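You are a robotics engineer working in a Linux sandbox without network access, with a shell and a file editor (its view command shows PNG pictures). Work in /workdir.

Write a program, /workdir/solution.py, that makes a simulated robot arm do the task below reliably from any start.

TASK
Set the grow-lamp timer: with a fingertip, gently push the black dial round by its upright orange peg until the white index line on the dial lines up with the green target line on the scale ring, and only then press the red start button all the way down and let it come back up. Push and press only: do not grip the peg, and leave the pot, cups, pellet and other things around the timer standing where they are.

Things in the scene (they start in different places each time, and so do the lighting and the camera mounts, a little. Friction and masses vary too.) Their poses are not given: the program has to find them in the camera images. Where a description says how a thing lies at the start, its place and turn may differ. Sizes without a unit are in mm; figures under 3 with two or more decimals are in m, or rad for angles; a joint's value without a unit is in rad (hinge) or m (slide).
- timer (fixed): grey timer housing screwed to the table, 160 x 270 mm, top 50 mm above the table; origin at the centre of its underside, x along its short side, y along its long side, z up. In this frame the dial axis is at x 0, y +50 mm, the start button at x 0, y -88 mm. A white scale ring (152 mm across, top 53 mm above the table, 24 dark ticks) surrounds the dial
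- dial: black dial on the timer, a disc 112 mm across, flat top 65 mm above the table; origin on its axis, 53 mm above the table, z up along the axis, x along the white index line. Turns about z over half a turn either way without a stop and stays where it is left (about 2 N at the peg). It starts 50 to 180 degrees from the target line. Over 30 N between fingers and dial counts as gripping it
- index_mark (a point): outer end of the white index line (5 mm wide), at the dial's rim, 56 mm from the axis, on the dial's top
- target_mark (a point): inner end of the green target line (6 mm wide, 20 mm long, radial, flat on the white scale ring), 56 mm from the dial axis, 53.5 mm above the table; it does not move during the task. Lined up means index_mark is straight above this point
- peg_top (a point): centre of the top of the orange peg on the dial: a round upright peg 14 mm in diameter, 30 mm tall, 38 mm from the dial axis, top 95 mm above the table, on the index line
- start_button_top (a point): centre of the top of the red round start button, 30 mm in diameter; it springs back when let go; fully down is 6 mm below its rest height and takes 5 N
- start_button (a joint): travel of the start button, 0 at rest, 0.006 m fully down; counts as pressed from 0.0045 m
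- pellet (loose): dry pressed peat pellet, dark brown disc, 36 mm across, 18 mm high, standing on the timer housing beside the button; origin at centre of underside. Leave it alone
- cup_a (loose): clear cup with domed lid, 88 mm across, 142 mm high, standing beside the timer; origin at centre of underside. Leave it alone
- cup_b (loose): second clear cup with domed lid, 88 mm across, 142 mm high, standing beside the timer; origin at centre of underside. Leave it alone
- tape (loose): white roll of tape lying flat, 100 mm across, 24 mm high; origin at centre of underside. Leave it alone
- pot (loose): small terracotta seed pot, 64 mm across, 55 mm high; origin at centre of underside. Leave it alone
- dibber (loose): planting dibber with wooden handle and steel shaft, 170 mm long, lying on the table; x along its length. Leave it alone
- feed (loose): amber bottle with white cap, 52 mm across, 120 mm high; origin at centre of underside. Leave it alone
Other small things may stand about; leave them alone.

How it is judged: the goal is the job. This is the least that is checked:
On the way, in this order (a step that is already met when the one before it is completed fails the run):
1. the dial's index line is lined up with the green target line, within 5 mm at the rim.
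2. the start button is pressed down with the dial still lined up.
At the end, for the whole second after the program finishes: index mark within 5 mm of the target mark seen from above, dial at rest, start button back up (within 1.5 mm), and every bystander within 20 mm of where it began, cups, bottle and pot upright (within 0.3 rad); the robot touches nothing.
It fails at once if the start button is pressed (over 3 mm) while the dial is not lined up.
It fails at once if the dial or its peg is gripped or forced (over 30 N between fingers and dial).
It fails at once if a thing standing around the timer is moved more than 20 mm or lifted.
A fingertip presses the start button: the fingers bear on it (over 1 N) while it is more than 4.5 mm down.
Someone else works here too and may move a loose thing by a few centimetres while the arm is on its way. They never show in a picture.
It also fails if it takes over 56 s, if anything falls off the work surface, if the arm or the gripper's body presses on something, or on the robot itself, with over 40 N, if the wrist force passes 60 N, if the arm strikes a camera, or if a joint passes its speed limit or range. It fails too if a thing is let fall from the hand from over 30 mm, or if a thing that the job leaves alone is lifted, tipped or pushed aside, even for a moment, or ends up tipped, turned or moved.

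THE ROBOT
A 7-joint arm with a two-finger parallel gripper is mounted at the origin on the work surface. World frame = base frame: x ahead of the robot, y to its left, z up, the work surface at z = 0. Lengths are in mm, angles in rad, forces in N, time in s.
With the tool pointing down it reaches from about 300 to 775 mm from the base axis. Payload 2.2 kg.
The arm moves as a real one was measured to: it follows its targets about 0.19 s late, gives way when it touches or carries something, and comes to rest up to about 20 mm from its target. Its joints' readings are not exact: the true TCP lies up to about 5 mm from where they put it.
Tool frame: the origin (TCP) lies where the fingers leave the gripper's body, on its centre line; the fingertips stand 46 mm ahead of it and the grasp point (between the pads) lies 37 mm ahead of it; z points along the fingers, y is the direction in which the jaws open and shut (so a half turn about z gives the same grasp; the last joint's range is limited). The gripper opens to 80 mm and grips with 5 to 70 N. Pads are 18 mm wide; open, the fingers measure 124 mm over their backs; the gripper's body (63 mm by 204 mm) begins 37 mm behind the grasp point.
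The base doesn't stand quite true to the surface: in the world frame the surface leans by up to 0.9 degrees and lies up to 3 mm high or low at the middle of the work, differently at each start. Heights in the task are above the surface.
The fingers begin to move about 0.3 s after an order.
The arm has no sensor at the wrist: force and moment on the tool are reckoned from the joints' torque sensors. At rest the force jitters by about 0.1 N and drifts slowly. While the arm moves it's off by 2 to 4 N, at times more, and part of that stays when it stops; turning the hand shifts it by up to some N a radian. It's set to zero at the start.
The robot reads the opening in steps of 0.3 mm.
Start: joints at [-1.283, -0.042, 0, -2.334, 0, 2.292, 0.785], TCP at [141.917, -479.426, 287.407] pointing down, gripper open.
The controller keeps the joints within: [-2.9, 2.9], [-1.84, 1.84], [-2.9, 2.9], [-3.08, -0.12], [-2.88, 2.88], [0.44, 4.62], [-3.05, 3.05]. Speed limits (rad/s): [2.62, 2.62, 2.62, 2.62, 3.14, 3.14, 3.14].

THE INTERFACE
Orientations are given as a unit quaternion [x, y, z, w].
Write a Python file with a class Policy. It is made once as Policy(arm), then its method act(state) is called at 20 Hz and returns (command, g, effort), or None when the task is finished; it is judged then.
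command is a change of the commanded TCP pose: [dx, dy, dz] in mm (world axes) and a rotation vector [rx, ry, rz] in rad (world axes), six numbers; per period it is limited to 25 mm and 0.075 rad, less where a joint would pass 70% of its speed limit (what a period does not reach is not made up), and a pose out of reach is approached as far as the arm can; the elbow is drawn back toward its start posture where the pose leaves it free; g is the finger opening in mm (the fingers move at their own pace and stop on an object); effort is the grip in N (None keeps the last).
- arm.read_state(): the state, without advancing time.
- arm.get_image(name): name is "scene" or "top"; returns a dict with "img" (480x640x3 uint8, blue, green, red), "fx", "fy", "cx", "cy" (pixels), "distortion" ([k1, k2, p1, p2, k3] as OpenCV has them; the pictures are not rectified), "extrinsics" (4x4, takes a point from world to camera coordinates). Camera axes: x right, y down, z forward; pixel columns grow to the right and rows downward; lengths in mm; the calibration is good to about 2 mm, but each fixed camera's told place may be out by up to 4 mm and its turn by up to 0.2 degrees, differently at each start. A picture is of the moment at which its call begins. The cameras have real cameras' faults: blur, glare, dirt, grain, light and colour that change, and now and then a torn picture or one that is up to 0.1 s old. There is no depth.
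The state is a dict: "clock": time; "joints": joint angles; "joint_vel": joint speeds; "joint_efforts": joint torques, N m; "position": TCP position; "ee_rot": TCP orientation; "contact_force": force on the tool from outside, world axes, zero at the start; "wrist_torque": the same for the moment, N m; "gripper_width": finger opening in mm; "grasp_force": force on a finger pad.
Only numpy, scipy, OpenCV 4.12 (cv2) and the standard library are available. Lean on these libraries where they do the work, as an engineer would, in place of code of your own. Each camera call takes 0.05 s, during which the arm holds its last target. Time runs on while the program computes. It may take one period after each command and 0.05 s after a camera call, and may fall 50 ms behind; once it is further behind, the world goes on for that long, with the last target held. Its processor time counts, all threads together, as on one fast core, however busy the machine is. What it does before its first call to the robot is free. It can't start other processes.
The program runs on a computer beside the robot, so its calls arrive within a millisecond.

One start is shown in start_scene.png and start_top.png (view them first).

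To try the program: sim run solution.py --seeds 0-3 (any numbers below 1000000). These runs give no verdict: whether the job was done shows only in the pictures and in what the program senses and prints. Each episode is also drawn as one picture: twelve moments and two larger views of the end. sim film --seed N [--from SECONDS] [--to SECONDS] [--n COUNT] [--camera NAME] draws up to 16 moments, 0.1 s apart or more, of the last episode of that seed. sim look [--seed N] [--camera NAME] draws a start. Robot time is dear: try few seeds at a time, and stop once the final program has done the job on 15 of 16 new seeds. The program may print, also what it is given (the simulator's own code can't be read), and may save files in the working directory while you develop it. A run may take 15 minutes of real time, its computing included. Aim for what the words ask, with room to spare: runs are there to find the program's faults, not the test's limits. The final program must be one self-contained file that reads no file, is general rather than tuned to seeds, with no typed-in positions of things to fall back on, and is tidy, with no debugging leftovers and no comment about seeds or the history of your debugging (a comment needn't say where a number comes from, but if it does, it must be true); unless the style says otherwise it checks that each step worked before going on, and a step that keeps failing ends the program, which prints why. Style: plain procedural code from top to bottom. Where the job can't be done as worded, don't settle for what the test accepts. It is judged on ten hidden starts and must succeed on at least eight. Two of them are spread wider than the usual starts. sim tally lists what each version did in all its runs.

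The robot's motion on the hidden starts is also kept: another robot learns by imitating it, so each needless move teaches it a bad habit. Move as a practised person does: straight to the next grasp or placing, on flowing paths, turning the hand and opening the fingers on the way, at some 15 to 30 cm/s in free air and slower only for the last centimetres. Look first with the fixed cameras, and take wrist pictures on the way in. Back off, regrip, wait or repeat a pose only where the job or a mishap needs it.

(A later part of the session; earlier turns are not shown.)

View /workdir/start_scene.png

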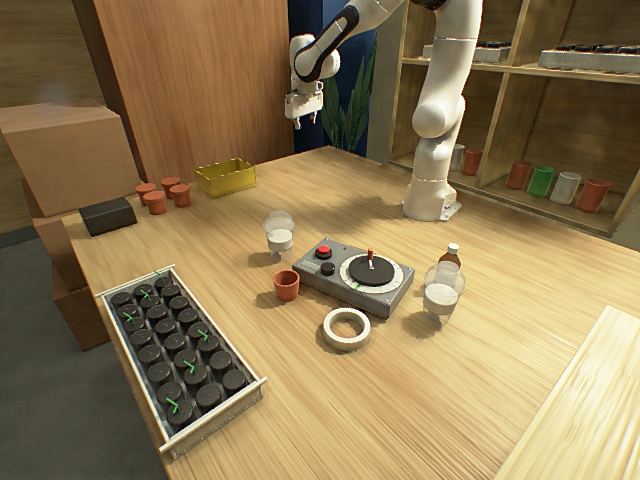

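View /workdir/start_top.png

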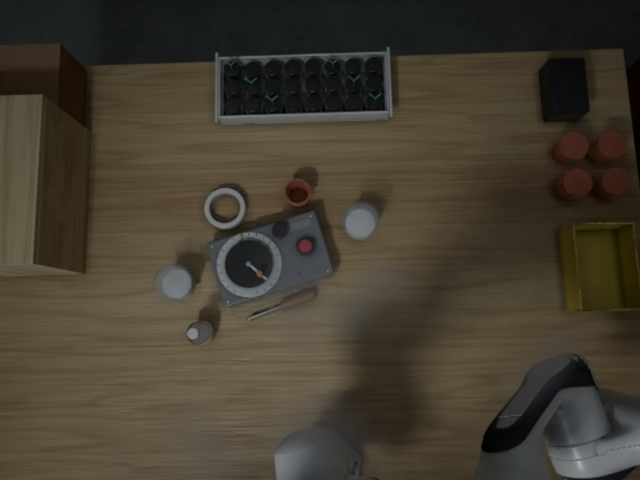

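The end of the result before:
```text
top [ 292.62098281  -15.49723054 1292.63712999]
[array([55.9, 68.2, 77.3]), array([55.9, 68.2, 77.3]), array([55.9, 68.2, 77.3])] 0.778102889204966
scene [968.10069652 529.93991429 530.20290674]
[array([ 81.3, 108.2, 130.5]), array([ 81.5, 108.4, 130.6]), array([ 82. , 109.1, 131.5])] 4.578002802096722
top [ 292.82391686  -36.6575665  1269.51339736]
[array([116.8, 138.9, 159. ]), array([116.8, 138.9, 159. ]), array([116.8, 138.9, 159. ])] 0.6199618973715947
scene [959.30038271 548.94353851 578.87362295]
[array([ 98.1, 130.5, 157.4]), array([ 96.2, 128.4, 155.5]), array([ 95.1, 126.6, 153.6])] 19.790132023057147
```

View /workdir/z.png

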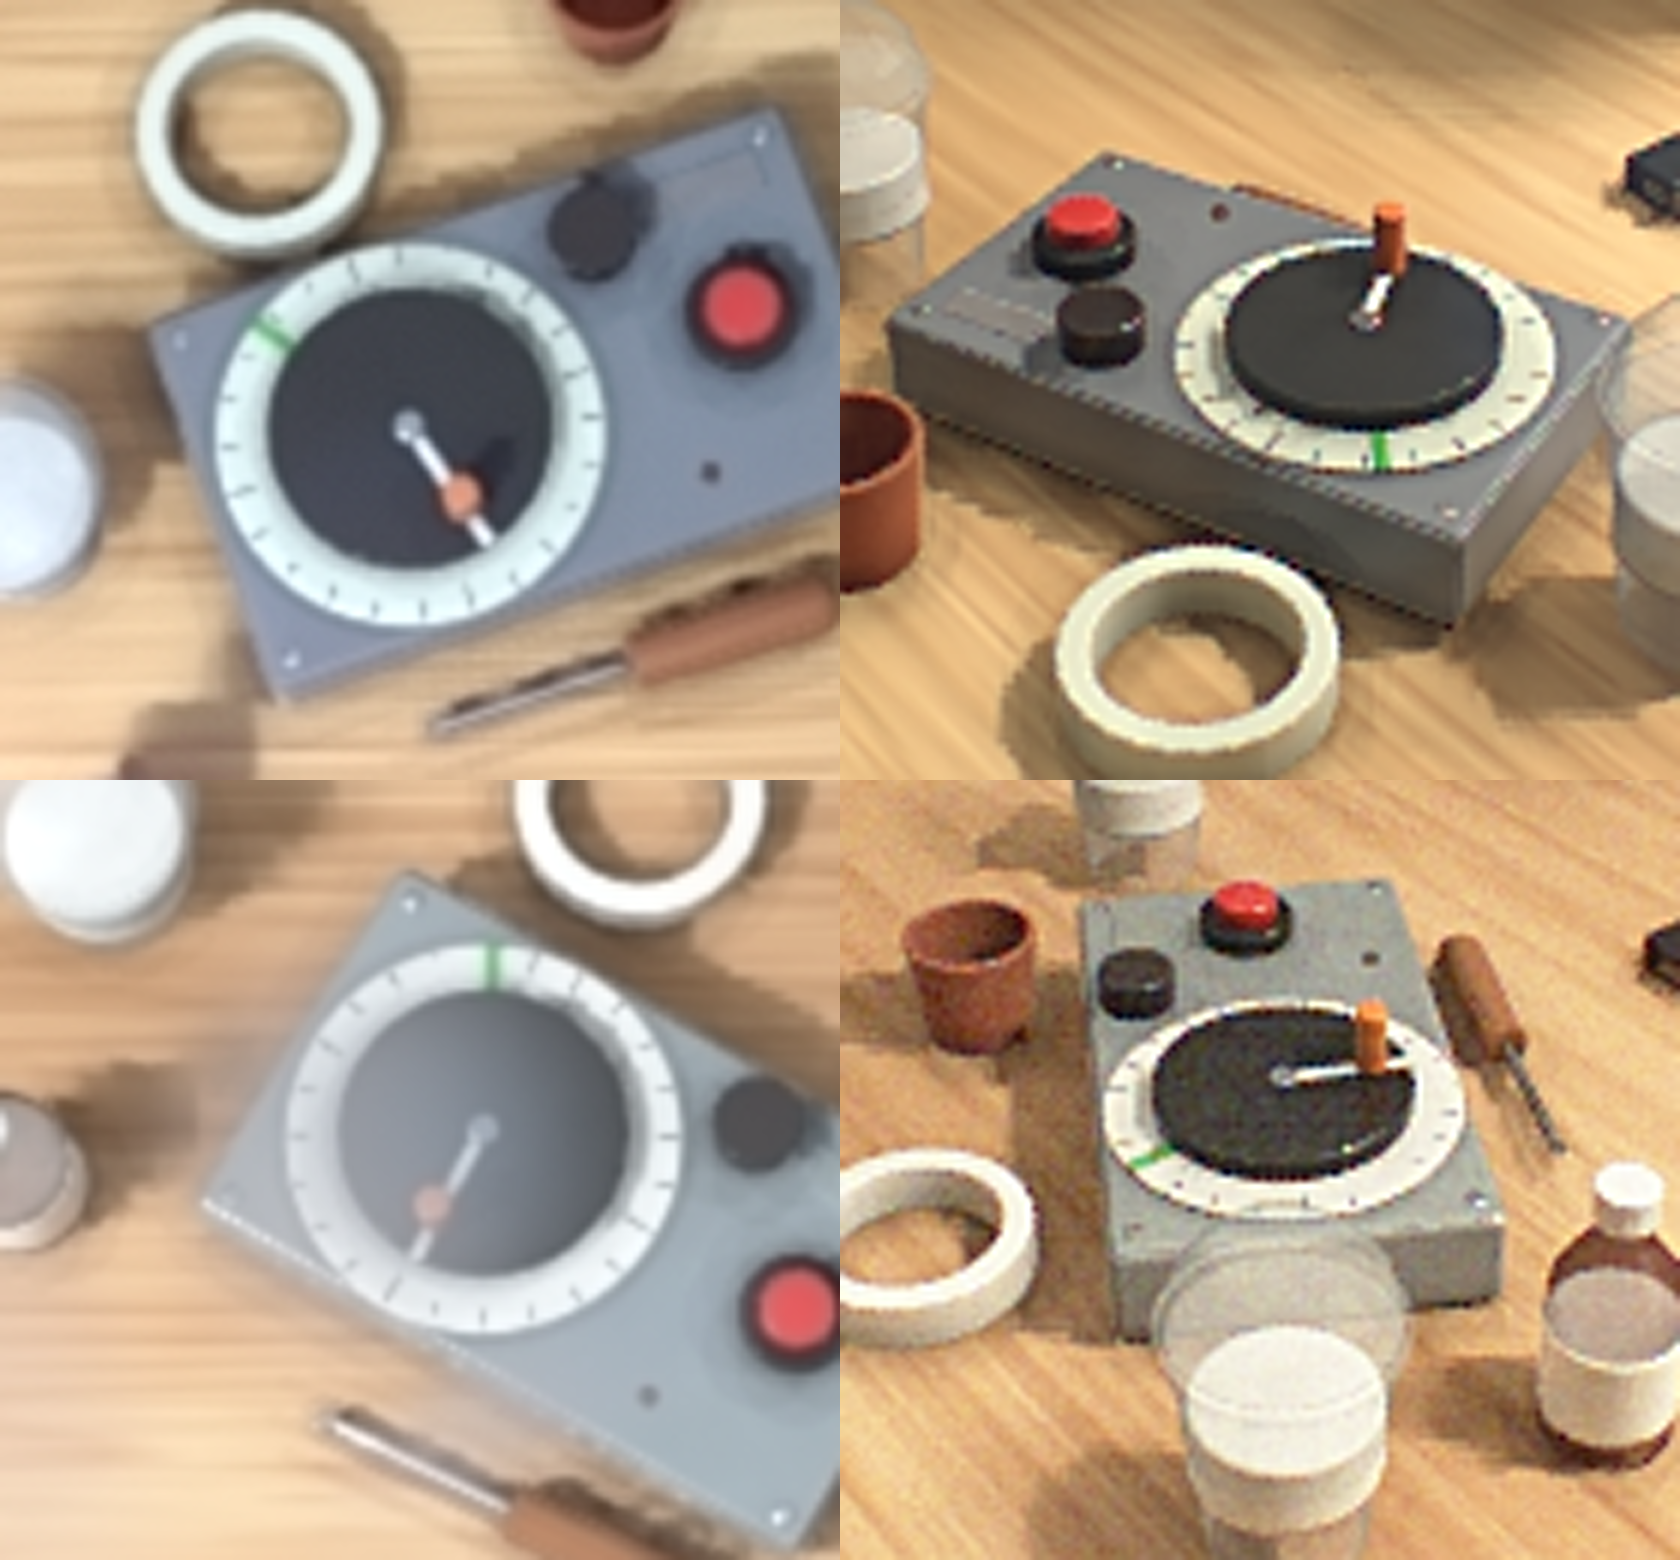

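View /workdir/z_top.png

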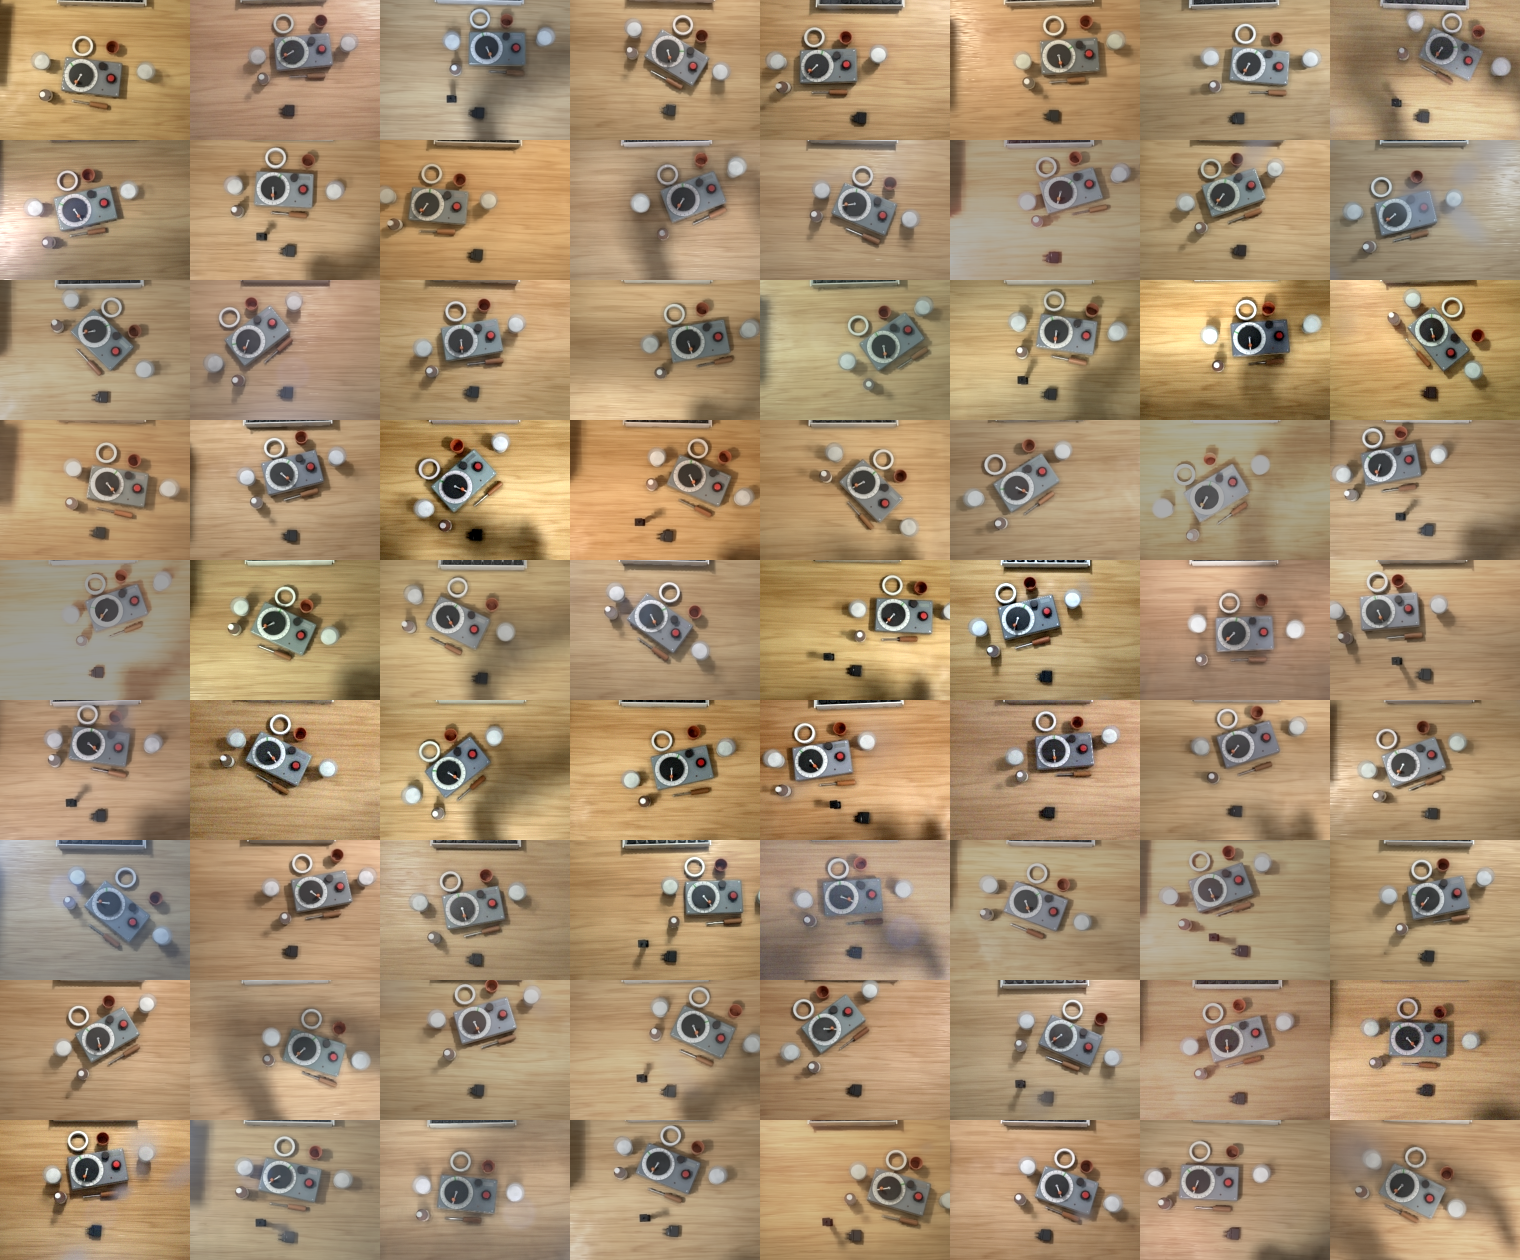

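```bash
cd /workdir; cat > vis.py <<'E'
import cv2
import numpy as np
from scipy.ndimage import gaussian_filter1d
from scipy.optimize import least_squares

cv2.setNumThreads(1)
HOUSING_Z, RING_Z, DIAL_Z, PEG_Z, BEZEL_Z, BUTTON_Z = 50, 53, 65, 95, 58, 68
RING_R, DIAL_R, PEG_R, PEG_ORBIT, BUTTON_R, BEZEL_R, BUTTON_DIST = 76, 56, 7, 38, 15, 22, 138
HOUSING, RING, GREEN, DIAL, LINE, PEG, BEZEL, BUTTON = range(8)

def unit(a):
    return np.stack([np.cos(a), np.sin(a), np.zeros_like(a)], -1)
def wrap(a):
    return (a + np.pi) % (2 * np.pi) - np.pi
UP = np.array([0., 0., 1.])
CIRCLE = unit(np.linspace(0, 2*np.pi, 40, endpoint=False))

def project(cam, points):
    pose = cam["extrinsics"]
    k = np.array([[cam["fx"], 0, cam["cx"]], [0, cam["fy"], cam["cy"]], [0, 0, 1]])
    local = points.reshape(-1, 3) @ pose[:3, :3].T + pose[:3, 3]
    pixels = cv2.projectPoints(local, np.zeros(3), np.zeros(3), k, cam["distortion"])[0]
    return pixels.reshape(points.shape[:-1] + (2,))

def sample(cam, points):
    return cv2.remap(cam["img"], project(cam, points).astype(np.float32), None, cv2.INTER_LINEAR)

def cylinder(c, r, z0, z1):
    return np.vstack([c + r*CIRCLE + z*UP for z in (z0, z1)])

def bar(c, a, r0, r1, half, z):
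    return np.array([c + r*unit(a) + s*unit(a+np.pi/2) + z*UP for r in (r0, r1) for s in (-half, half)])

def find_dial(cam, low, high):
    step = 3.
    square = np.array([[0,0],[100,0],[100,100],[0,100]], np.float32)
    corners = np.c_[low + step*square, np.full(4, (RING_Z+DIAL_Z)/2)]
    warp = cv2.getPerspectiveTransform(square, project(cam, corners).astype(np.float32))
    size = tuple(int(n) for n in (high-low)/step)
    plan = cv2.warpPerspective(cam["img"][..., 0], warp, size, flags=cv2.INTER_LINEAR|cv2.WARP_INVERSE_MAP)
    n = 28
    r = step*np.hypot(*np.mgrid[-n:n+1, -n:n+1])
    template = np.interp(r, [DIAL_R-2, DIAL_R+2, RING_R-2, RING_R+2], [0,1,1,.4]).astype(np.float32)
    score = cv2.matchTemplate(plan, template, cv2.TM_CCOEFF_NORMED)
    _, best, _, at = cv2.minMaxLoc(score)
    return np.r_[low + step*(np.array(at)+n), 0], best

def find_marks(cam, c):
    angles = np.radians(np.arange(360.))
    def ring(radii, z):
        return sample(cam, c + np.array(radii)[:, None, None]*unit(angles) + z*UP).mean(0).T + 5
    def peak(v, w):
        v = gaussian_filter1d(v, w, mode="wrap") - gaussian_filter1d(v, 5*w, mode="wrap")
        return angles[np.argmax(v)], v.max()/v.std()
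    b, g, r = ring([BUTTON_DIST-6, BUTTON_DIST, BUTTON_DIST+6], BUTTON_Z)
    b2, g2, r2 = ring([BUTTON_DIST-36, BUTTON_DIST+34], HOUSING_Z)
    button = peak((r-g)/(r+g) - 2*abs(r2-b2)/(r2+b2), 3)
    b, g, r = ring([62, 65, 68, 71], RING_Z)
    target = peak((2*g-r-b)/g, 2)
    b, g, r = ring([14, 18, 22, 26], DIAL_Z)
    b2, g2, r2 = ring([PEG_ORBIT-3, PEG_ORBIT+3], PEG_Z-3)
    index = peak(g + r2-b2, 3)
    return button, target, index

def shapes(c, button, target, index):
    b = c + BUTTON_DIST*unit(button)
    return [(RING, cylinder(c, RING_R, RING_Z, RING_Z)),
            (GREEN, bar(c, target, DIAL_R, RING_R, 3, RING_Z+.5)),
            (BEZEL, cylinder(b, BEZEL_R, HOUSING_Z, BEZEL_Z)),
            (BUTTON, cylinder(b, BUTTON_R, BEZEL_Z, BUTTON_Z)),
            (DIAL, cylinder(c, DIAL_R, RING_Z+1, DIAL_Z)),
            (LINE, bar(c, index, 0, DIAL_R, 2.5, DIAL_Z)),
            (LINE, cylinder(c, 5, DIAL_Z, DIAL_Z+1)),
            (PEG, cylinder(c+PEG_ORBIT*unit(index), PEG_R, DIAL_Z, PEG_Z))]

SS = 4
def render(cam, box, shp, labels):
    x, y, w, h = box
    canvas = np.zeros((h*SS, w*SS), np.uint8)
    for label, pts in shp:
        px = ((project(cam, pts) - (x, y) + .5)*SS - .5)*16
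        cv2.fillConvexPoly(canvas, cv2.convexHull(px.round().astype(np.int32)), label, shift=4)
    layers = [cv2.resize(cv2.compare(canvas, l, cv2.CMP_EQ), (w, h), interpolation=cv2.INTER_AREA) for l in labels]
    return np.dstack(layers).astype(np.float32)/255

def band(img, s):
    return cv2.GaussianBlur(img, None, s) - .8*cv2.GaussianBlur(img, None, 3)

def fit_timer(cam, guess, dbg=None):
    c = np.r_[guess[:2], 0]
    region = [(1, cylinder(c, RING_R+6, HOUSING_Z, RING_Z)), (1, cylinder(c+BUTTON_DIST*unit(guess[2]), BEZEL_R-1, BEZEL_Z, BUTTON_Z))]
    box = cv2.boundingRect(project(cam, np.vstack([p for _, p in region]) ).astype(np.float32))
    box = (box[0]-4, box[1]-4, box[2]+8, box[3]+8)
    x, y, w, h = box
    mask = render(cam, box, region, [1])[..., 0] > .5
    seen = band(cam["img"][y:y+h, x:x+w], .6)[mask]
    seen = seen/seen.std()
    scale = np.array([1, 1, 1/138, 1/66, 1/38])
    def resid(d):
        p = guess + d*scale
        L = band(render(cam, box, shapes(np.r_[p[:2], 0], *p[2:]), range(8)), .9)[mask]
        col = np.linalg.solve(L.T@L + 1e-3*np.eye(8), L.T@seen)
        return (L@col - seen).ravel().astype(float)
    def jac(d):
        return np.array([resid(d+e)-resid(d-e) for e in .6*np.eye(5)]).T/1.2
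    r = least_squares(resid, np.zeros(5), jac, loss="soft_l1", f_scale=.3, x_scale=3, max_nfev=6, ftol=2e-3)
    if dbg is not None:
        im = np.zeros((h, w, 3)); im[mask] = r.fun.reshape(-1,3); dbg.append(im)
    return guess + r.x*scale, np.sqrt(np.mean(r.fun**2))
E
cat > t1.py <<'E'
import pickle,glob,time,sys
from vis import *
caps=[pickle.load(open(f,'rb')) for f in sorted(glob.glob('data/cap*'))]
def run(top,scene,tag):
    t=time.process_time()
    c,s=find_dial(top,np.array([200.,-500]),np.array([900.,500]))
    m=find_marks(top,c)
    g=np.r_[c[:2],[a for a,_ in m]]
    p,e=fit_timer(top,g)
    t1=time.process_time()
    c2,s2=find_dial(scene,p[:2]-170,p[:2]+170)
    p2,e2=fit_timer(scene,np.r_[c2[:2],p[2:]])
    D=np.degrees
    print(tag,'%.2f %.2f'%(s,s2),np.round([q for _,q in m],1),p[:2].round(1),(p2-p)[:2].round(1),'yaw %.0f tgt %.0f turn %.1f'%(D(wrap(p[2]+np.pi/2)),D(wrap(p[3]-p[2]-np.pi/2)),D(wrap(p[3]-p[4]))),'dcoarse',(p-g)[:2].round(1),D(p-g)[2:].round(1),'dscene',D(p2-p)[2:].round(1),'e %.2f %.2f t %.2f %.2f'%(e,e2,t1-t,time.process_time()-t1))
for d in caps:
    for i in range(3):
        run(*[dict(d[c][i],img=d[c][i]['img'].astype('f4')) for c in ('top','scene')],'cap')
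for s in range(100):
    run(*[dict(caps[0][c][0],img=cv2.imread(f'looks/{c}_{s}.png').astype('f4')) for c in ('top','scene')],s)
E
OMP_NUM_THREADS=1 OPENBLAS_NUM_THREADS=1 python3 t1.py
```

```text
cap 0.86 0.71 [3.1 7.1 4.8] [521.   54.9] [ 7.9 -5.6] yaw 19 tgt 34 turn -159.9 dcoarse [ 0.  -0.1] [0.2 0.2 0.1] dscene [-1.5  0.2 -0.1] e 0.32 0.47 t 0.13 0.14
cap 0.86 0.71 [3.  7.1 4.8] [521.   54.9] [ 8.  -5.6] yaw 19 tgt 34 turn -159.9 dcoarse [ 0.  -0.1] [0.2 0.2 0.1] dscene [-1.6  0.3 -0.4] e 0.32 0.47 t 0.12 0.14
cap 0.86 0.71 [3.  7.1 4.8] [521.   54.9] [ 8.  -5.5] yaw 19 tgt 34 turn -159.9 dcoarse [ 0.  -0.1] [0.3 0.2 0.1] dscene [-1.5  0.2 -0.7] e 0.32 0.47 t 0.11 0.16
cap 0.73 0.72 [3.4 7.1 5. ] [552.2  14.3] [-12.5  -8.1] yaw -30 tgt 27 turn -154.6 dcoarse [1.2 1.3] [-0.3 -1.8  3.8] dscene [-0.4 -0.1  2.3] e 0.44 0.45 t 0.19 0.15
cap 0.73 0.72 [3.4 7.2 5. ] [552.2  14.3] [-12.4  -7.9] yaw -30 tgt 27 turn -154.5 dcoarse [1.2 1.3] [-0.3 -1.8  3.8] dscene [-0.6 -0.1  3.3] e 0.44 0.46 t 0.19 0.10
cap 0.73 0.71 [3.4 7.2 5.1] [552.2  14.3] [-12.3  -7.8] yaw -30 tgt 27 turn -154.6 dcoarse [1.2 1.3] [-0.3 -1.8  3.8] dscene [-0.5 -0.1  4.5] e 0.44 0.45 t 0.19 0.10
0 0.71 0.72 [3.4 7.1 5. ] [550.6  24.9] [ -9.2 -10.8] yaw -31 tgt 28 turn -152.0 dcoarse [-0.4 -0.1] [ 0.8  0.1 -0.9] dscene [-1.5  1.   3.9] e 0.53 0.60 t 0.14 0.13
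1 0.86 0.71 [3.1 7.1 4.8] [521.   54.9] [ 8.  -5.6] yaw 19 tgt 34 turn -159.9 dcoarse [ 0.  -0.1] [0.2 0.2 0.1] dscene [-1.6  0.3 -0.3] e 0.32 0.47 t 0.11 0.13
2 0.89 0.74 [3.3 7.1 4.8] [569.4  81.9] [-21.8   6.6] yaw -15 tgt 44 turn -154.6 dcoarse [ 0.4 -0.1] [ 0.  -0.4  0.2] dscene [-2.   2.6 -4.3] e 0.37 0.72 t 0.18 0.11
3 0.86 0.72 [3.4 7.1 4.8] [ 564.1 -106.2] [-32.1  40.5] yaw 12 tgt 54 turn -86.2 dcoarse [1.1 0.8] [-0.3  0.5  3.7] dscene [-0.2  0.5  2. ] e 0.39 0.58 t 0.15 0.08
4 0.82 0.72 [2.7 7.3 4.7] [ 525.3 -131.3] [26.3 15.1] yaw 11 tgt -34 turn -157.3 dcoarse [ 1.3 -0.3] [-0.5 -0.2  2.1] dscene [-1.7  9.3 -3.5] e 0.32 0.75 t 0.12 0.13
5 0.87 0.78 [3.2 7.1 4.8] [512.  178.1] [-1.7 12.4] yaw -8 tgt -8 turn -148.1 dcoarse [0.  0.1] [ 0.4 -0.6  0.4] dscene [-3.  -1.3 -3.9] e 0.43 0.70 t 0.16 0.20
6 0.88 0.66 [3.3 7.1 4.8] [489.2  88.5] [ 10.8 -11.5] yaw -4 tgt 48 turn -125.2 dcoarse [1.2 0.5] [-0.8  0.2  1.4] dscene [-0.8  1.1  3.8] e 0.36 0.57 t 0.15 0.13
7 0.85 0.75 [3.3 7.2 4.6] [575.4 119. ] [-14.3  37. ] yaw 1 tgt -39 turn 115.7 dcoarse [0.4 1. ] [ 1.9 -1.6  1.8] dscene [0.3 3.4 0.9] e 0.44 0.48 t 0.16 0.17
8 0.83 0.57 [3.  7.2 4.8] [488. 177.] [ 3.7 -2.3] yaw 24 tgt -21 turn -148.5 dcoarse [-0. -1.] [ 1.2  1.4 -3.1] dscene [ 0.2  6.2 -3.1] e 0.41 0.82 t 0.11 0.19
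9 0.85 0.74 [3.  7.3 4.5] [494.9 -61.5] [ 1.  22.4] yaw 1 tgt 37 turn -101.6 dcoarse [0.9 0.5] [ 0.1 -0.1  2.5] dscene [-5.8 -4.3 -5.8] e 0.34 0.71 t 0.13 0.14
10 0.88 0.75 [2.7 7.3 4.7] [632.5 -15.3] [-50.3 -10.8] yaw -21 tgt 13 turn -136.3 dcoarse [ 0.5 -1.3] [ 0.3  1.2 -2.5] dscene [-0.5  1.1  1.7] e 0.31 0.50 t 0.18 0.15
11 0.89 0.59 [3.4 7.  4.9] [536.6  79.3] [12.1  9.4] yaw -40 tgt 50 turn -120.5 dcoarse [0.6 0.3] [ 0.6 -0.6  1.8] dscene [-2.7 -0.5 -2.4] e 0.29 0.77 t 0.19 0.08
12 0.83 0.69 [3.1 7.1 4.7] [495.9  85.7] [ 6.  24.9] yaw -12 tgt -38 turn -169.7 dcoarse [-1.1  0.7] [ 0.5  0.4 -1.9] dscene [-4.2  0.9 -8.1] e 0.38 0.87 t 0.18 0.16
13 0.84 0.78 [2.9 7.  4.9] [487.  232.6] [-4.1 -6.8] yaw 8 tgt 6 turn -178.9 dcoarse [-1.   0.6] [ 0.7 -1.1  2.8] dscene [-1.7  3.3 -3.4] e 0.38 0.78 t 0.15 0.19
14 0.80 0.72 [2.9 7.2 4.9] [504.2 -55.4] [-38.1   2.8] yaw 22 tgt 32 turn 156.5 dcoarse [1.2 0.6] [-0.1  0.9 -2.7] dscene [-1.5  0.8 -0.3] e 0.43 0.53 t 0.18 0.11
15 0.82 0.77 [2.6 7.1 4.9] [595.1 203.8] [-14.8  23.9] yaw -175 tgt 109 turn 167.7 dcoarse [-0.9  1.8] [-1.4  0.3  0.6] dscene [ 1.1 -0.5  0.8] e 0.35 0.58 t 0.13 0.23
16 0.89 0.67 [3.  7.2 4.8] [436.6  63.7] [ 8.6 40.8] yaw 4 tgt 37 turn -95.6 dcoarse [-0.4 -0.3] [ 0.3 -0.3 -0.6] dscene [-2.7 -2.4  5.3] e 0.31 0.75 t 0.09 0.13
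17 0.83 0.68 [3.7 7.3 4.7] [ 594.8 -149.3] [ 7.6 29.4] yaw 2 tgt -33 turn 127.7 dcoarse [ 1.8 -0.3] [ 0.2 -0.5 -1.2] dscene [1.9 6.3 3.9] e 0.39 0.61 t 0.12 0.11
18 0.84 0.68 [3.4 7.7 4.1] [499.8 148.8] [-24.7  19.3] yaw -24 tgt 48 turn -111.8 dcoarse [-0.2  0.8] [ 0.3 -1.1 -0.2] dscene [0.7 0.7 6.7] e 0.37 0.73 t 0.12 0.12
19 0.85 0.69 [2.6 7.1 4.8] [563.4  53. ] [9.1 8.6] yaw -34 tgt 40 turn -143.3 dcoarse [0.4 1. ] [ 0.3 -0.1  1.2] dscene [ 2.4  1.8 -1.9] e 0.31 0.80 t 0.13 0.15
20 0.83 0.39 [3.  7.1 4.9] [483.9 138.6] [-24.9 -10.7] yaw -9 tgt 15 turn 169.6 dcoarse [-1.1 -0.4] [ 0.6  0.9 -0.7] dscene [-0.4  1.9  0.7] e 0.42 0.76 t 0.11 0.14
21 0.83 0.63 [2.9 7.1 4.8] [489.  190.6] [ -1.6 -31.9] yaw -0 tgt -0 turn 173.9 dcoarse [1.  0.6] [ 0.7 -0.6  0.5] dscene [-1.   1.5  4.7] e 0.45 0.47 t 0.15 0.13
22 0.75 0.73 [3.6 7.2 4.9] [449.  -24.8] [10.6 49.4] yaw 15 tgt 27 turn 160.0 dcoarse [ 0.  -1.8] [ 1.   1.5 -1.4] dscene [-0.5  0.4 -5.9] e 0.57 0.79 t 0.15 0.12
23 0.87 0.74 [3.5 7.1 4.8] [512.6 192. ] [ 2.2 22. ] yaw -10 tgt 45 turn -134.9 dcoarse [ 0.6 -1. ] [ 0.7  0.6 -2.5] dscene [ 0.5 -1.8 -7.7] e 0.36 0.83 t 0.22 0.20
24 0.87 0.77 [3.1 7.3 4.9] [454.  93.] [ 0.1 37.4] yaw -7 tgt 47 turn -108.1 dcoarse [-1. -1.] [-0.2  0.1 -2.8] dscene [-1.4 -0.3 -4.4] e 0.38 0.66 t 0.19 0.16
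25 0.84 0.68 [2.8 6.9 4.8] [561.9  -8. ] [-15.5  19.7] yaw 5 tgt 32 turn -82.7 dcoarse [-1.1 -0. ] [ 0.9 -1.  -2.3] dscene [ -2.9  -3.2 -15.1] e 0.42 0.85 t 0.12 0.15
26 0.89 0.66 [3.1 7.2 4.7] [582.2 -28. ] [-0.1 48.2] yaw -1 tgt 16 turn 172.8 dcoarse [1.2 1. ] [-0.5 -0.8  1.3] dscene [ -0.7   6.6 -11.7] e 0.28 0.75 t 0.18 0.13
27 0.79 0.65 [3.  7.1 4.8] [566.2  14.1] [-10.   44.5] yaw -32 tgt -58 turn 74.7 dcoarse [0.2 1.1] [ 1.6 -0.8  2.5] dscene [ 1.2 -0.3 -0.2] e 0.45 0.86 t 0.15 0.14
28 0.83 0.78 [3.  7.  4.9] [500.5 205.1] [28.9 12.3] yaw 1 tgt -21 turn -152.5 dcoarse [0.5 0.1] [ 1.1 -0.5  1. ] dscene [0.1 0.9 3.1] e 0.40 0.79 t 0.15 0.15
29 0.87 0.68 [3.9 7.2 4.8] [542.  -37.9] [ 8.5 63. ] yaw 3 tgt -58 turn 116.0 dcoarse [0.  0.1] [ 0.7 -1.1  0.9] dscene [ -0.7   5.6 -13.2] e 0.46 0.84 t 0.11 0.16
30 0.87 0.71 [2.9 7.1 4.8] [502.9 -36.5] [34.  25.2] yaw -6 tgt -27 turn 176.1 dcoarse [-0.1 -1.5] [ 0.2  0.3 -3.8] dscene [-3.1  0.9 -2.8] e 0.40 0.75 t 0.12 0.10
31 0.84 0.67 [3.2 6.6 4.6] [578.5 -51.7] [23.4 -1.1] yaw -27 tgt -58 turn 128.8 dcoarse [0.5 1.3] [0.3 0.1 2.3] dscene [3.3 2.7 2.8] e 0.36 0.72 t 0.13 0.13
32 0.79 0.73 [3.6 7.1 4.9] [479.  122.8] [-44.4  -7.7] yaw 13 tgt 53 turn -146.9 dcoarse [0.  1.8] [-0.3 -0.4  4.5] dscene [-2.6 -0.1  0.7] e 0.46 0.55 t 0.17 0.14
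33 0.84 0.73 [3.1 7.2 4.7] [582.1  82.8] [-27.6  32. ] yaw -4 tgt -26 turn 150.7 dcoarse [1.1 0.8] [ 0.3 -1.8  2.5] dscene [ -0.7   9.3 -20.5] e 0.44 0.83 t 0.15 0.15
34 0.85 0.73 [3.3 7.1 4.8] [508.1 250.2] [-11.6  -0.4] yaw -5 tgt -3 turn -155.0 dcoarse [-0.9  0.2] [ 0.7 -0.2 -1.2] dscene [-2.7 -1.   3.8] e 0.35 0.65 t 0.16 0.23
35 0.81 0.71 [2.9 7.1 4.8] [526.1 -57.9] [ 4.5 20. ] yaw 20 tgt -19 turn -147.0 dcoarse [2.1 1.1] [-1.  -0.7  5.3] dscene [-1.4  0.3  0.4] e 0.42 0.72 t 0.18 0.10
36 0.85 0.70 [2.9 7.2 4.9] [504.   29.9] [22.2 -5. ] yaw -23 tgt 15 turn -103.7 dcoarse [ 1.  -1.1] [0.7 0.3 2. ] dscene [ 2.3  7.3 -3.4] e 0.45 0.84 t 0.13 0.15
37 0.85 0.75 [3.5 7.1 4.7] [559.6 -47.2] [24.4 35.3] yaw 16 tgt -60 turn 153.4 dcoarse [-0.4 -0.2] [ 0.5  0.3 -0.1] dscene [ -0.6   7.6 -10. ] e 0.34 0.80 t 0.12 0.11
38 0.78 0.61 [2.6 7.1 4.8] [549.6  82.5] [-16.  26.] yaw 18 tgt -26 turn -152.9 dcoarse [1.6 0.5] [ 0.4 -0.5  3.4] dscene [1.3 2.  8.7] e 0.45 0.60 t 0.18 0.15
39 0.82 0.75 [2.  7.2 4.9] [457.9 167.6] [11.2 -7.7] yaw -128 tgt -180 turn -78.5 dcoarse [-0.1 -1.4] [-0.1  1.1 -2.4] dscene [1.8 0.5 7.9] e 0.37 0.70 t 0.17 0.12
40 0.88 0.77 [3.2 7.2 4.8] [566.7  29.5] [-1.1 23.3] yaw -45 tgt -21 turn -166.1 dcoarse [ 0.7 -1.5] [-0.4 -0.   1.1] dscene [-2.9  0.3 -0.9] e 0.33 0.73 t 0.15 0.14
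41 0.81 0.79 [2.9 7.1 4.8] [521.8 198.3] [-6.9 -4.2] yaw 38 tgt 62 turn -61.8 dcoarse [ 0.8 -0.7] [ 0.7  0.5 -0.7] dscene [-2.4 -1.4  4.3] e 0.47 0.52 t 0.16 0.16
42 0.79 0.66 [2.6 7.1 4.9] [521.7  92.8] [-35.6  -3.5] yaw 9 tgt -16 turn 167.5 dcoarse [ 0.7 -1.2] [ 1.1  1.2 -4.3] dscene [-1.9 -1.1  2.4] e 0.52 0.52 t 0.15 0.16
43 0.86 0.77 [3.4 7.3 4.8] [512.7 -80.4] [18.7 31.3] yaw 9 tgt -6 turn 167.9 dcoarse [ 0.7 -0.4] [-0.1  0.6 -0.4] dscene [ -1.3   7.6 -13.8] e 0.47 0.72 t 0.19 0.14
44 0.85 0.71 [3.6 7.1 4.8] [ 490.3 -105.1] [28.1 37.5] yaw 34 tgt -6 turn -157.5 dcoarse [-0.7 -1.1] [ 0.6  0.5 -2. ] dscene [ -0.2  -1.4 -14.6] e 0.36 0.80 t 0.15 0.10
45 0.83 0.70 [3.2 7.1 4.7] [563.2 -26.3] [-0.4 42.6] yaw -9 tgt 25 turn -156.1 dcoarse [ 0.2 -0.3] [-0.   0.3 -0.6] dscene [ -5.7   2.  -13.2] e 0.41 0.81 t 0.15 0.15
46 0.87 0.69 [3.  7.2 4.9] [533.  -40.4] [-31.1  31.6] yaw 3 tgt 62 turn -117.6 dcoarse [-0.   0.6] [ 0.4 -0.   1.6] dscene [ -5.8  -4.3 -10.8] e 0.37 0.66 t 0.16 0.14
47 0.84 0.77 [3.4 7.4 4.8] [572.1  -3.7] [-1.1  4.8] yaw -52 tgt 50 turn 166.8 dcoarse [0.1 1.3] [ 0.5 -1.3  2.9] dscene [-2.6  3.  -6.4] e 0.47 0.73 t 0.13 0.13
48 0.87 0.65 [3.6 7.2 4.7] [505.1 -29.3] [-5.5 42.8] yaw -10 tgt -28 turn 106.7 dcoarse [-0.9 -0.3] [1.2 0.5 1.8] dscene [-0.1  7.3 -2.5] e 0.41 0.84 t 0.22 0.14
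49 0.84 0.76 [3.2 7.2 4.7] [552.1  42. ] [ 0.  17.4] yaw 14 tgt -42 turn 103.9 dcoarse [ 1.1 -1. ] [ 0.7 -0.4 -3.3] dscene [-6.  0. -4.] e 0.41 0.74 t 0.18 0.14
50 0.78 0.52 [2.7 7.2 4.9] [495.1 119.4] [11.9 29.2] yaw 42 tgt 26 turn -177.0 dcoarse [ 1.1 -1.6] [ 0.7  1.4 -2.5] dscene [-1.2 -2.4 -4.9] e 0.51 0.91 t 0.19 0.18
51 0.83 0.50 [2.4 7.1 4.7] [543.  -89.2] [-4.5 13. ] yaw -24 tgt 17 turn 151.9 dcoarse [ 1.  -0.2] [-1.1  0.1 -0.8] dscene [0.4 3.7 3.3] e 0.37 0.64 t 0.14 0.12
52 0.84 0.55 [3.1 7.2 4.8] [512.5 -11.5] [10.7 15.7] yaw -46 tgt -2 turn -165.8 dcoarse [ 0.5 -0.5] [ 0.   0.7 -0.5] dscene [ 0.1  5.7 -4.8] e 0.36 0.84 t 0.15 0.15
53 0.83 0.77 [3.6 7.1 4.8] [489.5 159.1] [ -6.8 -10.9] yaw 32 tgt 60 turn -150.5 dcoarse [ 1.5 -0.9] [ 0.5  0.9 -3.7] dscene [-5.3 -2.8  2.2] e 0.43 0.73 t 0.16 0.17
54 0.83 0.73 [2.5 7.7 4.1] [444.8 159. ] [-24.5 -11.9] yaw -109 tgt 98 turn -164.3 dcoarse [-1.2 -1. ] [-1.4  1.2 -3.5] dscene [1.6 2.5 4.4] e 0.36 0.57 t 0.20 0.15
55 0.88 0.75 [2.8 7.1 4.6] [599.1 238.2] [ 9.2 24.4] yaw 10 tgt 43 turn -112.1 dcoarse [0.1 0.2] [ 0.2 -0.2  0.9] dscene [-1.8  3.6 -4.4] e 0.35 0.89 t 0.12 0.26
56 0.85 0.73 [3.3 7.6 4.7] [570.6 -28.4] [-10.7  27.1] yaw 18 tgt 60 turn -66.8 dcoarse [1.6 0.6] [-0.2  1.8  3.6] dscene [-4.8 -2.6 -3.3] e 0.34 0.71 t 0.18 0.13
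57 0.86 0.69 [2.8 7.3 4.7] [510.1  80.8] [ 5.1 29.5] yaw -25 tgt -1 turn -141.0 dcoarse [ 1.1 -1.2] [-0.4  0.3  1.3] dscene [0.9 5.9 5.2] e 0.39 0.89 t 0.18 0.17
58 0.90 0.72 [3.7 7.1 4.5] [540.9 154.2] [15.9 40. ] yaw -27 tgt -9 turn 116.2 dcoarse [1.9 0.2] [-0.7 -1.8 -1. ] dscene [-1.   1.9  2.1] e 0.29 0.77 t 0.11 0.13
59 0.78 0.76 [3.3 7.1 4.7] [545.9  91.8] [-18.1 -23.2] yaw -37 tgt -27 turn 91.4 dcoarse [0.9 0.8] [ 0.4 -1.5  1.1] dscene [0.5 2.2 1.4] e 0.52 0.57 t 0.14 0.13
60 0.88 0.61 [2.6 7.3 4.8] [ 546.  -153.5] [23.5 41.7] yaw -4 tgt -38 turn -179.7 dcoarse [ 1.  -1.5] [-0.8  0.4 -1.9] dscene [0.4 5.1 1.1] e 0.34 0.85 t 0.13 0.06
61 0.81 0.75 [2.6 7.2 4.8] [532.8 153.5] [ 6.3 26.7] yaw 13 tgt -39 turn 173.2 dcoarse [-0.2 -0.5] [ 2.9  0.1 -1.2] dscene [-1.1  5.8 -2.6] e 0.43 0.82 t 0.14 0.20
62 0.84 0.60 [3.6 7.  4.8] [461.7  33.7] [-25.7   5.4] yaw 1 tgt -12 turn -147.5 dcoarse [ 0.7 -0.3] [0.3 0.  0.5] dscene [-2.8  0.6  1.6] e 0.33 0.58 t 0.12 0.14
63 0.75 0.80 [2.6 7.1 4.7] [569.9 246.4] [  1.3 -13.5] yaw 5 tgt 10 turn 169.6 dcoarse [ 0.9 -0.6] [ 0.6  0.4 -2.2] dscene [-5.3  3.6 -1.9] e 0.58 0.84 t 0.12 0.23
64 0.85 0.75 [2.8 7.1 4.7] [603.3  56.1] [-9.1 24.3] yaw -9 tgt -3 turn 123.1 dcoarse [1.3 1.1] [ 0.5 -1.3  0.6] dscene [ -5.8   3.5 -14.1] e 0.44 0.80 t 0.19 0.17
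65 0.77 0.73 [2.4 6.9 4.8] [559.5 103.4] [-31.8   9.8] yaw -27 tgt 33 turn 149.5 dcoarse [-0.5  0.4] [ 1.  -0.6  1.9] dscene [-1.8  0.9 -0.5] e 0.51 0.69 t 0.16 0.15
66 0.86 0.71 [2.8 7.2 4.9] [466.2 149.9] [-3.9 13.9] yaw 38 tgt 42 turn -154.6 dcoarse [-0.8 -1.1] [ 0.8 -0.9  0.7] dscene [ 4.9 -1.4  1.4] e 0.39 0.74 t 0.17 0.18
67 0.88 0.67 [3.6 7.5 5. ] [480.9  -2.6] [25.4 21. ] yaw 11 tgt -39 turn 154.7 dcoarse [-1.1 -0.6] [ 0.5  0.7 -0.9] dscene [  0.6   8.2 -22.7] e 0.35 0.82 t 0.19 0.13
68 0.85 0.76 [2.3 7.3 4.7] [523.6 234. ] [18.5 16.3] yaw 8 tgt 36 turn -176.3 dcoarse [-0.4 -1. ] [ 2.   0.4 -1.3] dscene [-5.  -3.3  2.8] e 0.30 0.78 t 0.15 0.23
69 0.88 0.74 [3.  6.8 4.8] [566.7 -13.8] [ 5.6 31.7] yaw 4 tgt -6 turn 171.7 dcoarse [0.7 0.2] [ 0.6  0.2 -0.5] dscene [1.2 1.6 9.9] e 0.39 0.78 t 0.15 0.11
70 0.86 0.63 [3.2 7.1 4.8] [589.6  12.5] [-19.2   2.7] yaw 17 tgt 1 turn -124.0 dcoarse [-0.4 -0.5] [ 0.7  0.2 -2.8] dscene [0.2 0.6 1.2] e 0.36 0.66 t 0.15 0.14
71 0.83 0.74 [3.8 7.1 4.9] [503.3 128.8] [16.  45.4] yaw 19 tgt 11 turn -120.8 dcoarse [0.3 1.8] [ 0.4 -0.6  4.2] dscene [ 1.8 -5.1 -5.9] e 0.41 0.86 t 0.16 0.14
72 0.82 0.73 [3.2 6.9 4.9] [506.  -36.1] [ 7.5 29.6] yaw -40 tgt 47 turn -74.1 dcoarse [ 0.  -1.1] [ 0.3 -0.1  1. ] dscene [-1.5  1.1 -0.4] e 0.49 0.68 t 0.16 0.13
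73 0.84 0.71 [2.7 7.  4.8] [559.6 -95.3] [-25.6  62.9] yaw 10 tgt 53 turn -169.5 dcoarse [-0.4 -0.3] [ 0.6 -0.  -0.6] dscene [-4.3 -3.4 -0.3] e 0.40 0.69 t 0.09 0.15
74 0.77 0.76 [3.6 7.  4.7] [483.9  87.1] [17. 29.] yaw 10 tgt 6 turn 179.5 dcoarse [ 1.9 -0.9] [-0.2  1.1 -3.3] dscene [-1.9  2.1 -7.6] e 0.50 0.81 t 0.15 0.18
75 0.83 0.67 [3.2 7.1 4.9] [ 535.9 -152.9] [27.7 25.1] yaw -141 tgt 178 turn 179.1 dcoarse [-0.1 -0.9] [-1.1  0.5 -1.6] dscene [-0.7  0.8  7. ] e 0.41 0.66 t 0.16 0.11
76 0.83 0.28 [3.1 6.6 4.7] [539.5  89.7] [-6.9 16.8] yaw 4 tgt 3 turn 119.8 dcoarse [ 0.5 -1.3] [ 0.7  0.2 -1.6] dscene [-0.8  4.3 -3.6] e 0.54 0.84 t 0.19 0.18
77 0.89 0.77 [3.3 7.1 4.7] [519.1 117.4] [-8.3 23.2] yaw -22 tgt -37 turn 103.2 dcoarse [ 1.1 -0.6] [-0.6 -0.8 -2. ] dscene [ 1.3  6.2 -2.8] e 0.31 0.70 t 0.18 0.12
78 0.80 0.77 [4.  7.1 4.7] [574.6 143.5] [-20.7  27.5] yaw 19 tgt -32 turn 145.2 dcoarse [-0.4  1.5] [ 1.1 -0.9  3.9] dscene [-0.5  4.9 -8.7] e 0.49 0.82 t 0.12 0.17
79 0.84 0.74 [2.5 7.1 4.8] [529.6  15.1] [14.  36.9] yaw 11 tgt 60 turn -72.7 dcoarse [-0.4 -0.9] [ 1.7  0.6 -2.7] dscene [ 1.8 -0.5 -5.4] e 0.49 0.82 t 0.15 0.16
80 0.81 0.77 [3.2 7.1 4.8] [528.9  13.2] [-10.8  58.4] yaw 29 tgt 18 turn -143.9 dcoarse [1.9 0.2] [ 0.3  1.7 -0.4] dscene [-3.6 -9.2 -1.6] e 0.40 0.80 t 0.12 0.14
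81 0.82 0.34 [3.1 7.  4.9] [481.  -61.7] [ 7.1 64.8] yaw -18 tgt -28 turn -177.8 dcoarse [-1.   0.3] [ 0.5  0.7 -1.5] dscene [  1.5  10.6 -12.1] e 0.32 0.86 t 0.16 0.12
82 0.80 0.70 [2.8 7.1 4.7] [607.9  29.5] [-2.4 38.2] yaw 16 tgt -30 turn 141.1 dcoarse [-0.1 -1.5] [ 0.8  1.4 -3.6] dscene [4.5 9.2 5. ] e 0.43 0.86 t 0.19 0.19
83 0.88 0.69 [3.2 7.2 4.7] [ 587.6 -106.7] [-30.9  20. ] yaw -25 tgt -46 turn 89.7 dcoarse [0.6 0.3] [ 0.5 -0.4  0.9] dscene [-2.  -1.4 -3.8] e 0.33 0.65 t 0.15 0.12
84 0.82 0.79 [2.8 7.3 4.8] [578.9 170. ] [-16.8  -9.6] yaw 37 tgt -14 turn 116.0 dcoarse [0.9 1. ] [ 0.1 -0.4 -1.5] dscene [-2.   0.1 10.1] e 0.42 0.81 t 0.16 0.16
85 0.83 0.72 [2.9 7.1 4.7] [544.1 -47.8] [-4.1 11.5] yaw -24 tgt -26 turn -174.2 dcoarse [ 2.1 -0.8] [ 0.6 -1.1  3.1] dscene [-2.3 -0.4 -4.5] e 0.40 0.65 t 0.18 0.15
86 0.86 0.73 [3.6 7.1 4.8] [521.2  65.1] [22.8 33. ] yaw 15 tgt -34 turn 158.2 dcoarse [0.2 1.1] [-0.3 -0.6  3.2] dscene [  1.    6.8 -18.8] e 0.32 0.83 t 0.22 0.15
87 0.83 0.73 [3.4 6.5 4.9] [533.4 109.6] [-29.4  -8.8] yaw -3 tgt 33 turn 170.4 dcoarse [0.4 0.6] [ 0.4 -0.3  1.3] dscene [-1.6  0.5 -3. ] e 0.44 0.59 t 0.14 0.15
88 0.84 0.65 [2.9 7.3 4.8] [573.2  64.3] [-36.8 -15.8] yaw 9 tgt 19 turn -138.0 dcoarse [1.2 0.3] [ 1.1 -0.1  1.9] dscene [-0.4  1.1  9.1] e 0.46 0.56 t 0.11 0.09
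89 0.84 0.75 [3.7 7.2 4.8] [540.4  52.5] [12.9 26. ] yaw -13 tgt -32 turn -164.9 dcoarse [1.4 0.5] [-0.2 -0.9  4. ] dscene [ 0.2  7.6 -0.5] e 0.49 0.77 t 0.17 0.15
90 0.89 0.64 [3.4 7.1 4.8] [467.9 114.1] [ 19.9 -15.5] yaw -6 tgt 13 turn -156.2 dcoarse [ 0.9 -0.9] [-0.4  1.2 -1.7] dscene [-1.2  1.2  2.2] e 0.30 0.61 t 0.19 0.17
91 0.87 0.69 [3.2 7.1 4.7] [603.8  58.2] [ 1.4 43.4] yaw -23 tgt 62 turn -106.1 dcoarse [1.8 0.2] [0.2 0.3 3.3] dscene [-1.2  1.6 -7.7] e 0.42 0.83 t 0.14 0.14
92 0.85 0.61 [3.  7.2 4.9] [ 481.7 -130.4] [-21.6   4.9] yaw -17 tgt -57 turn -170.1 dcoarse [-0.3  0.6] [-0.2 -0.1 -0. ] dscene [-4.2 -4.  -3.7] e 0.39 0.68 t 0.15 0.12
93 0.85 0.68 [2.7 7.2 4.8] [493.9 -27.4] [ 3.4 17.8] yaw -19 tgt -15 turn 127.2 dcoarse [-0.1  1.6] [ 0.1 -1.6  3.2] dscene [-1.2  1.3 -1.5] e 0.35 0.80 t 0.19 0.09
94 0.83 0.69 [3.2 7.1 4.8] [520.5 199.7] [-1.6  5.2] yaw -3 tgt 44 turn -119.2 dcoarse [-0.5  0.7] [ 0.8 -0.6  1.6] dscene [  1.6   4.1 -15.7] e 0.46 0.88 t 0.12 0.18
95 0.82 0.41 [3.6 7.1 4.8] [500.6 133.1] [  6.  -11.5] yaw -27 tgt 23 turn -140.5 dcoarse [0.6 0.1] [0.3 0.3 0.9] dscene [-3.6  5.1 -7.8] e 0.45 0.92 t 0.12 0.17
96 0.86 0.76 [3.  7.2 4.9] [490.2  95.1] [13.9 15.6] yaw 10 tgt 17 turn -142.8 dcoarse [-0.8  1.1] [ 0.3 -1.5  3.3] dscene [-2.4 -0.3 -4.9] e 0.35 0.75 t 0.15 0.17
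97 0.78 0.77 [3.1 7.2 4.9] [448.4  72.3] [11.8 10.6] yaw 34 tgt 29 turn 146.0 dcoarse [-0.6 -0.7] [ 1.1 -0.3  1.7] dscene [ 1.3  0.3 13.3] e 0.49 0.76 t 0.13 0.13
98 0.85 0.63 [2.9 7.2 4.9] [618.3 133.5] [-7.  13.9] yaw -13 tgt -45 turn -163.7 dcoarse [1.3 0.5] [-0.1 -1.2  3.5] dscene [-1.5 -1.2  3.1] e 0.33 0.88 t 0.15 0.10
99 0.90 0.75 [3.3 7.3 5. ] [467.4 121.5] [-25.7 -12.6] yaw 31 tgt -51 turn -179.2 dcoarse [0.4 0.5] [ 0.4 -0.2  2. ] dscene [-0.3  2.8  1.7] e 0.34 0.58 t 0.14 0.10
```

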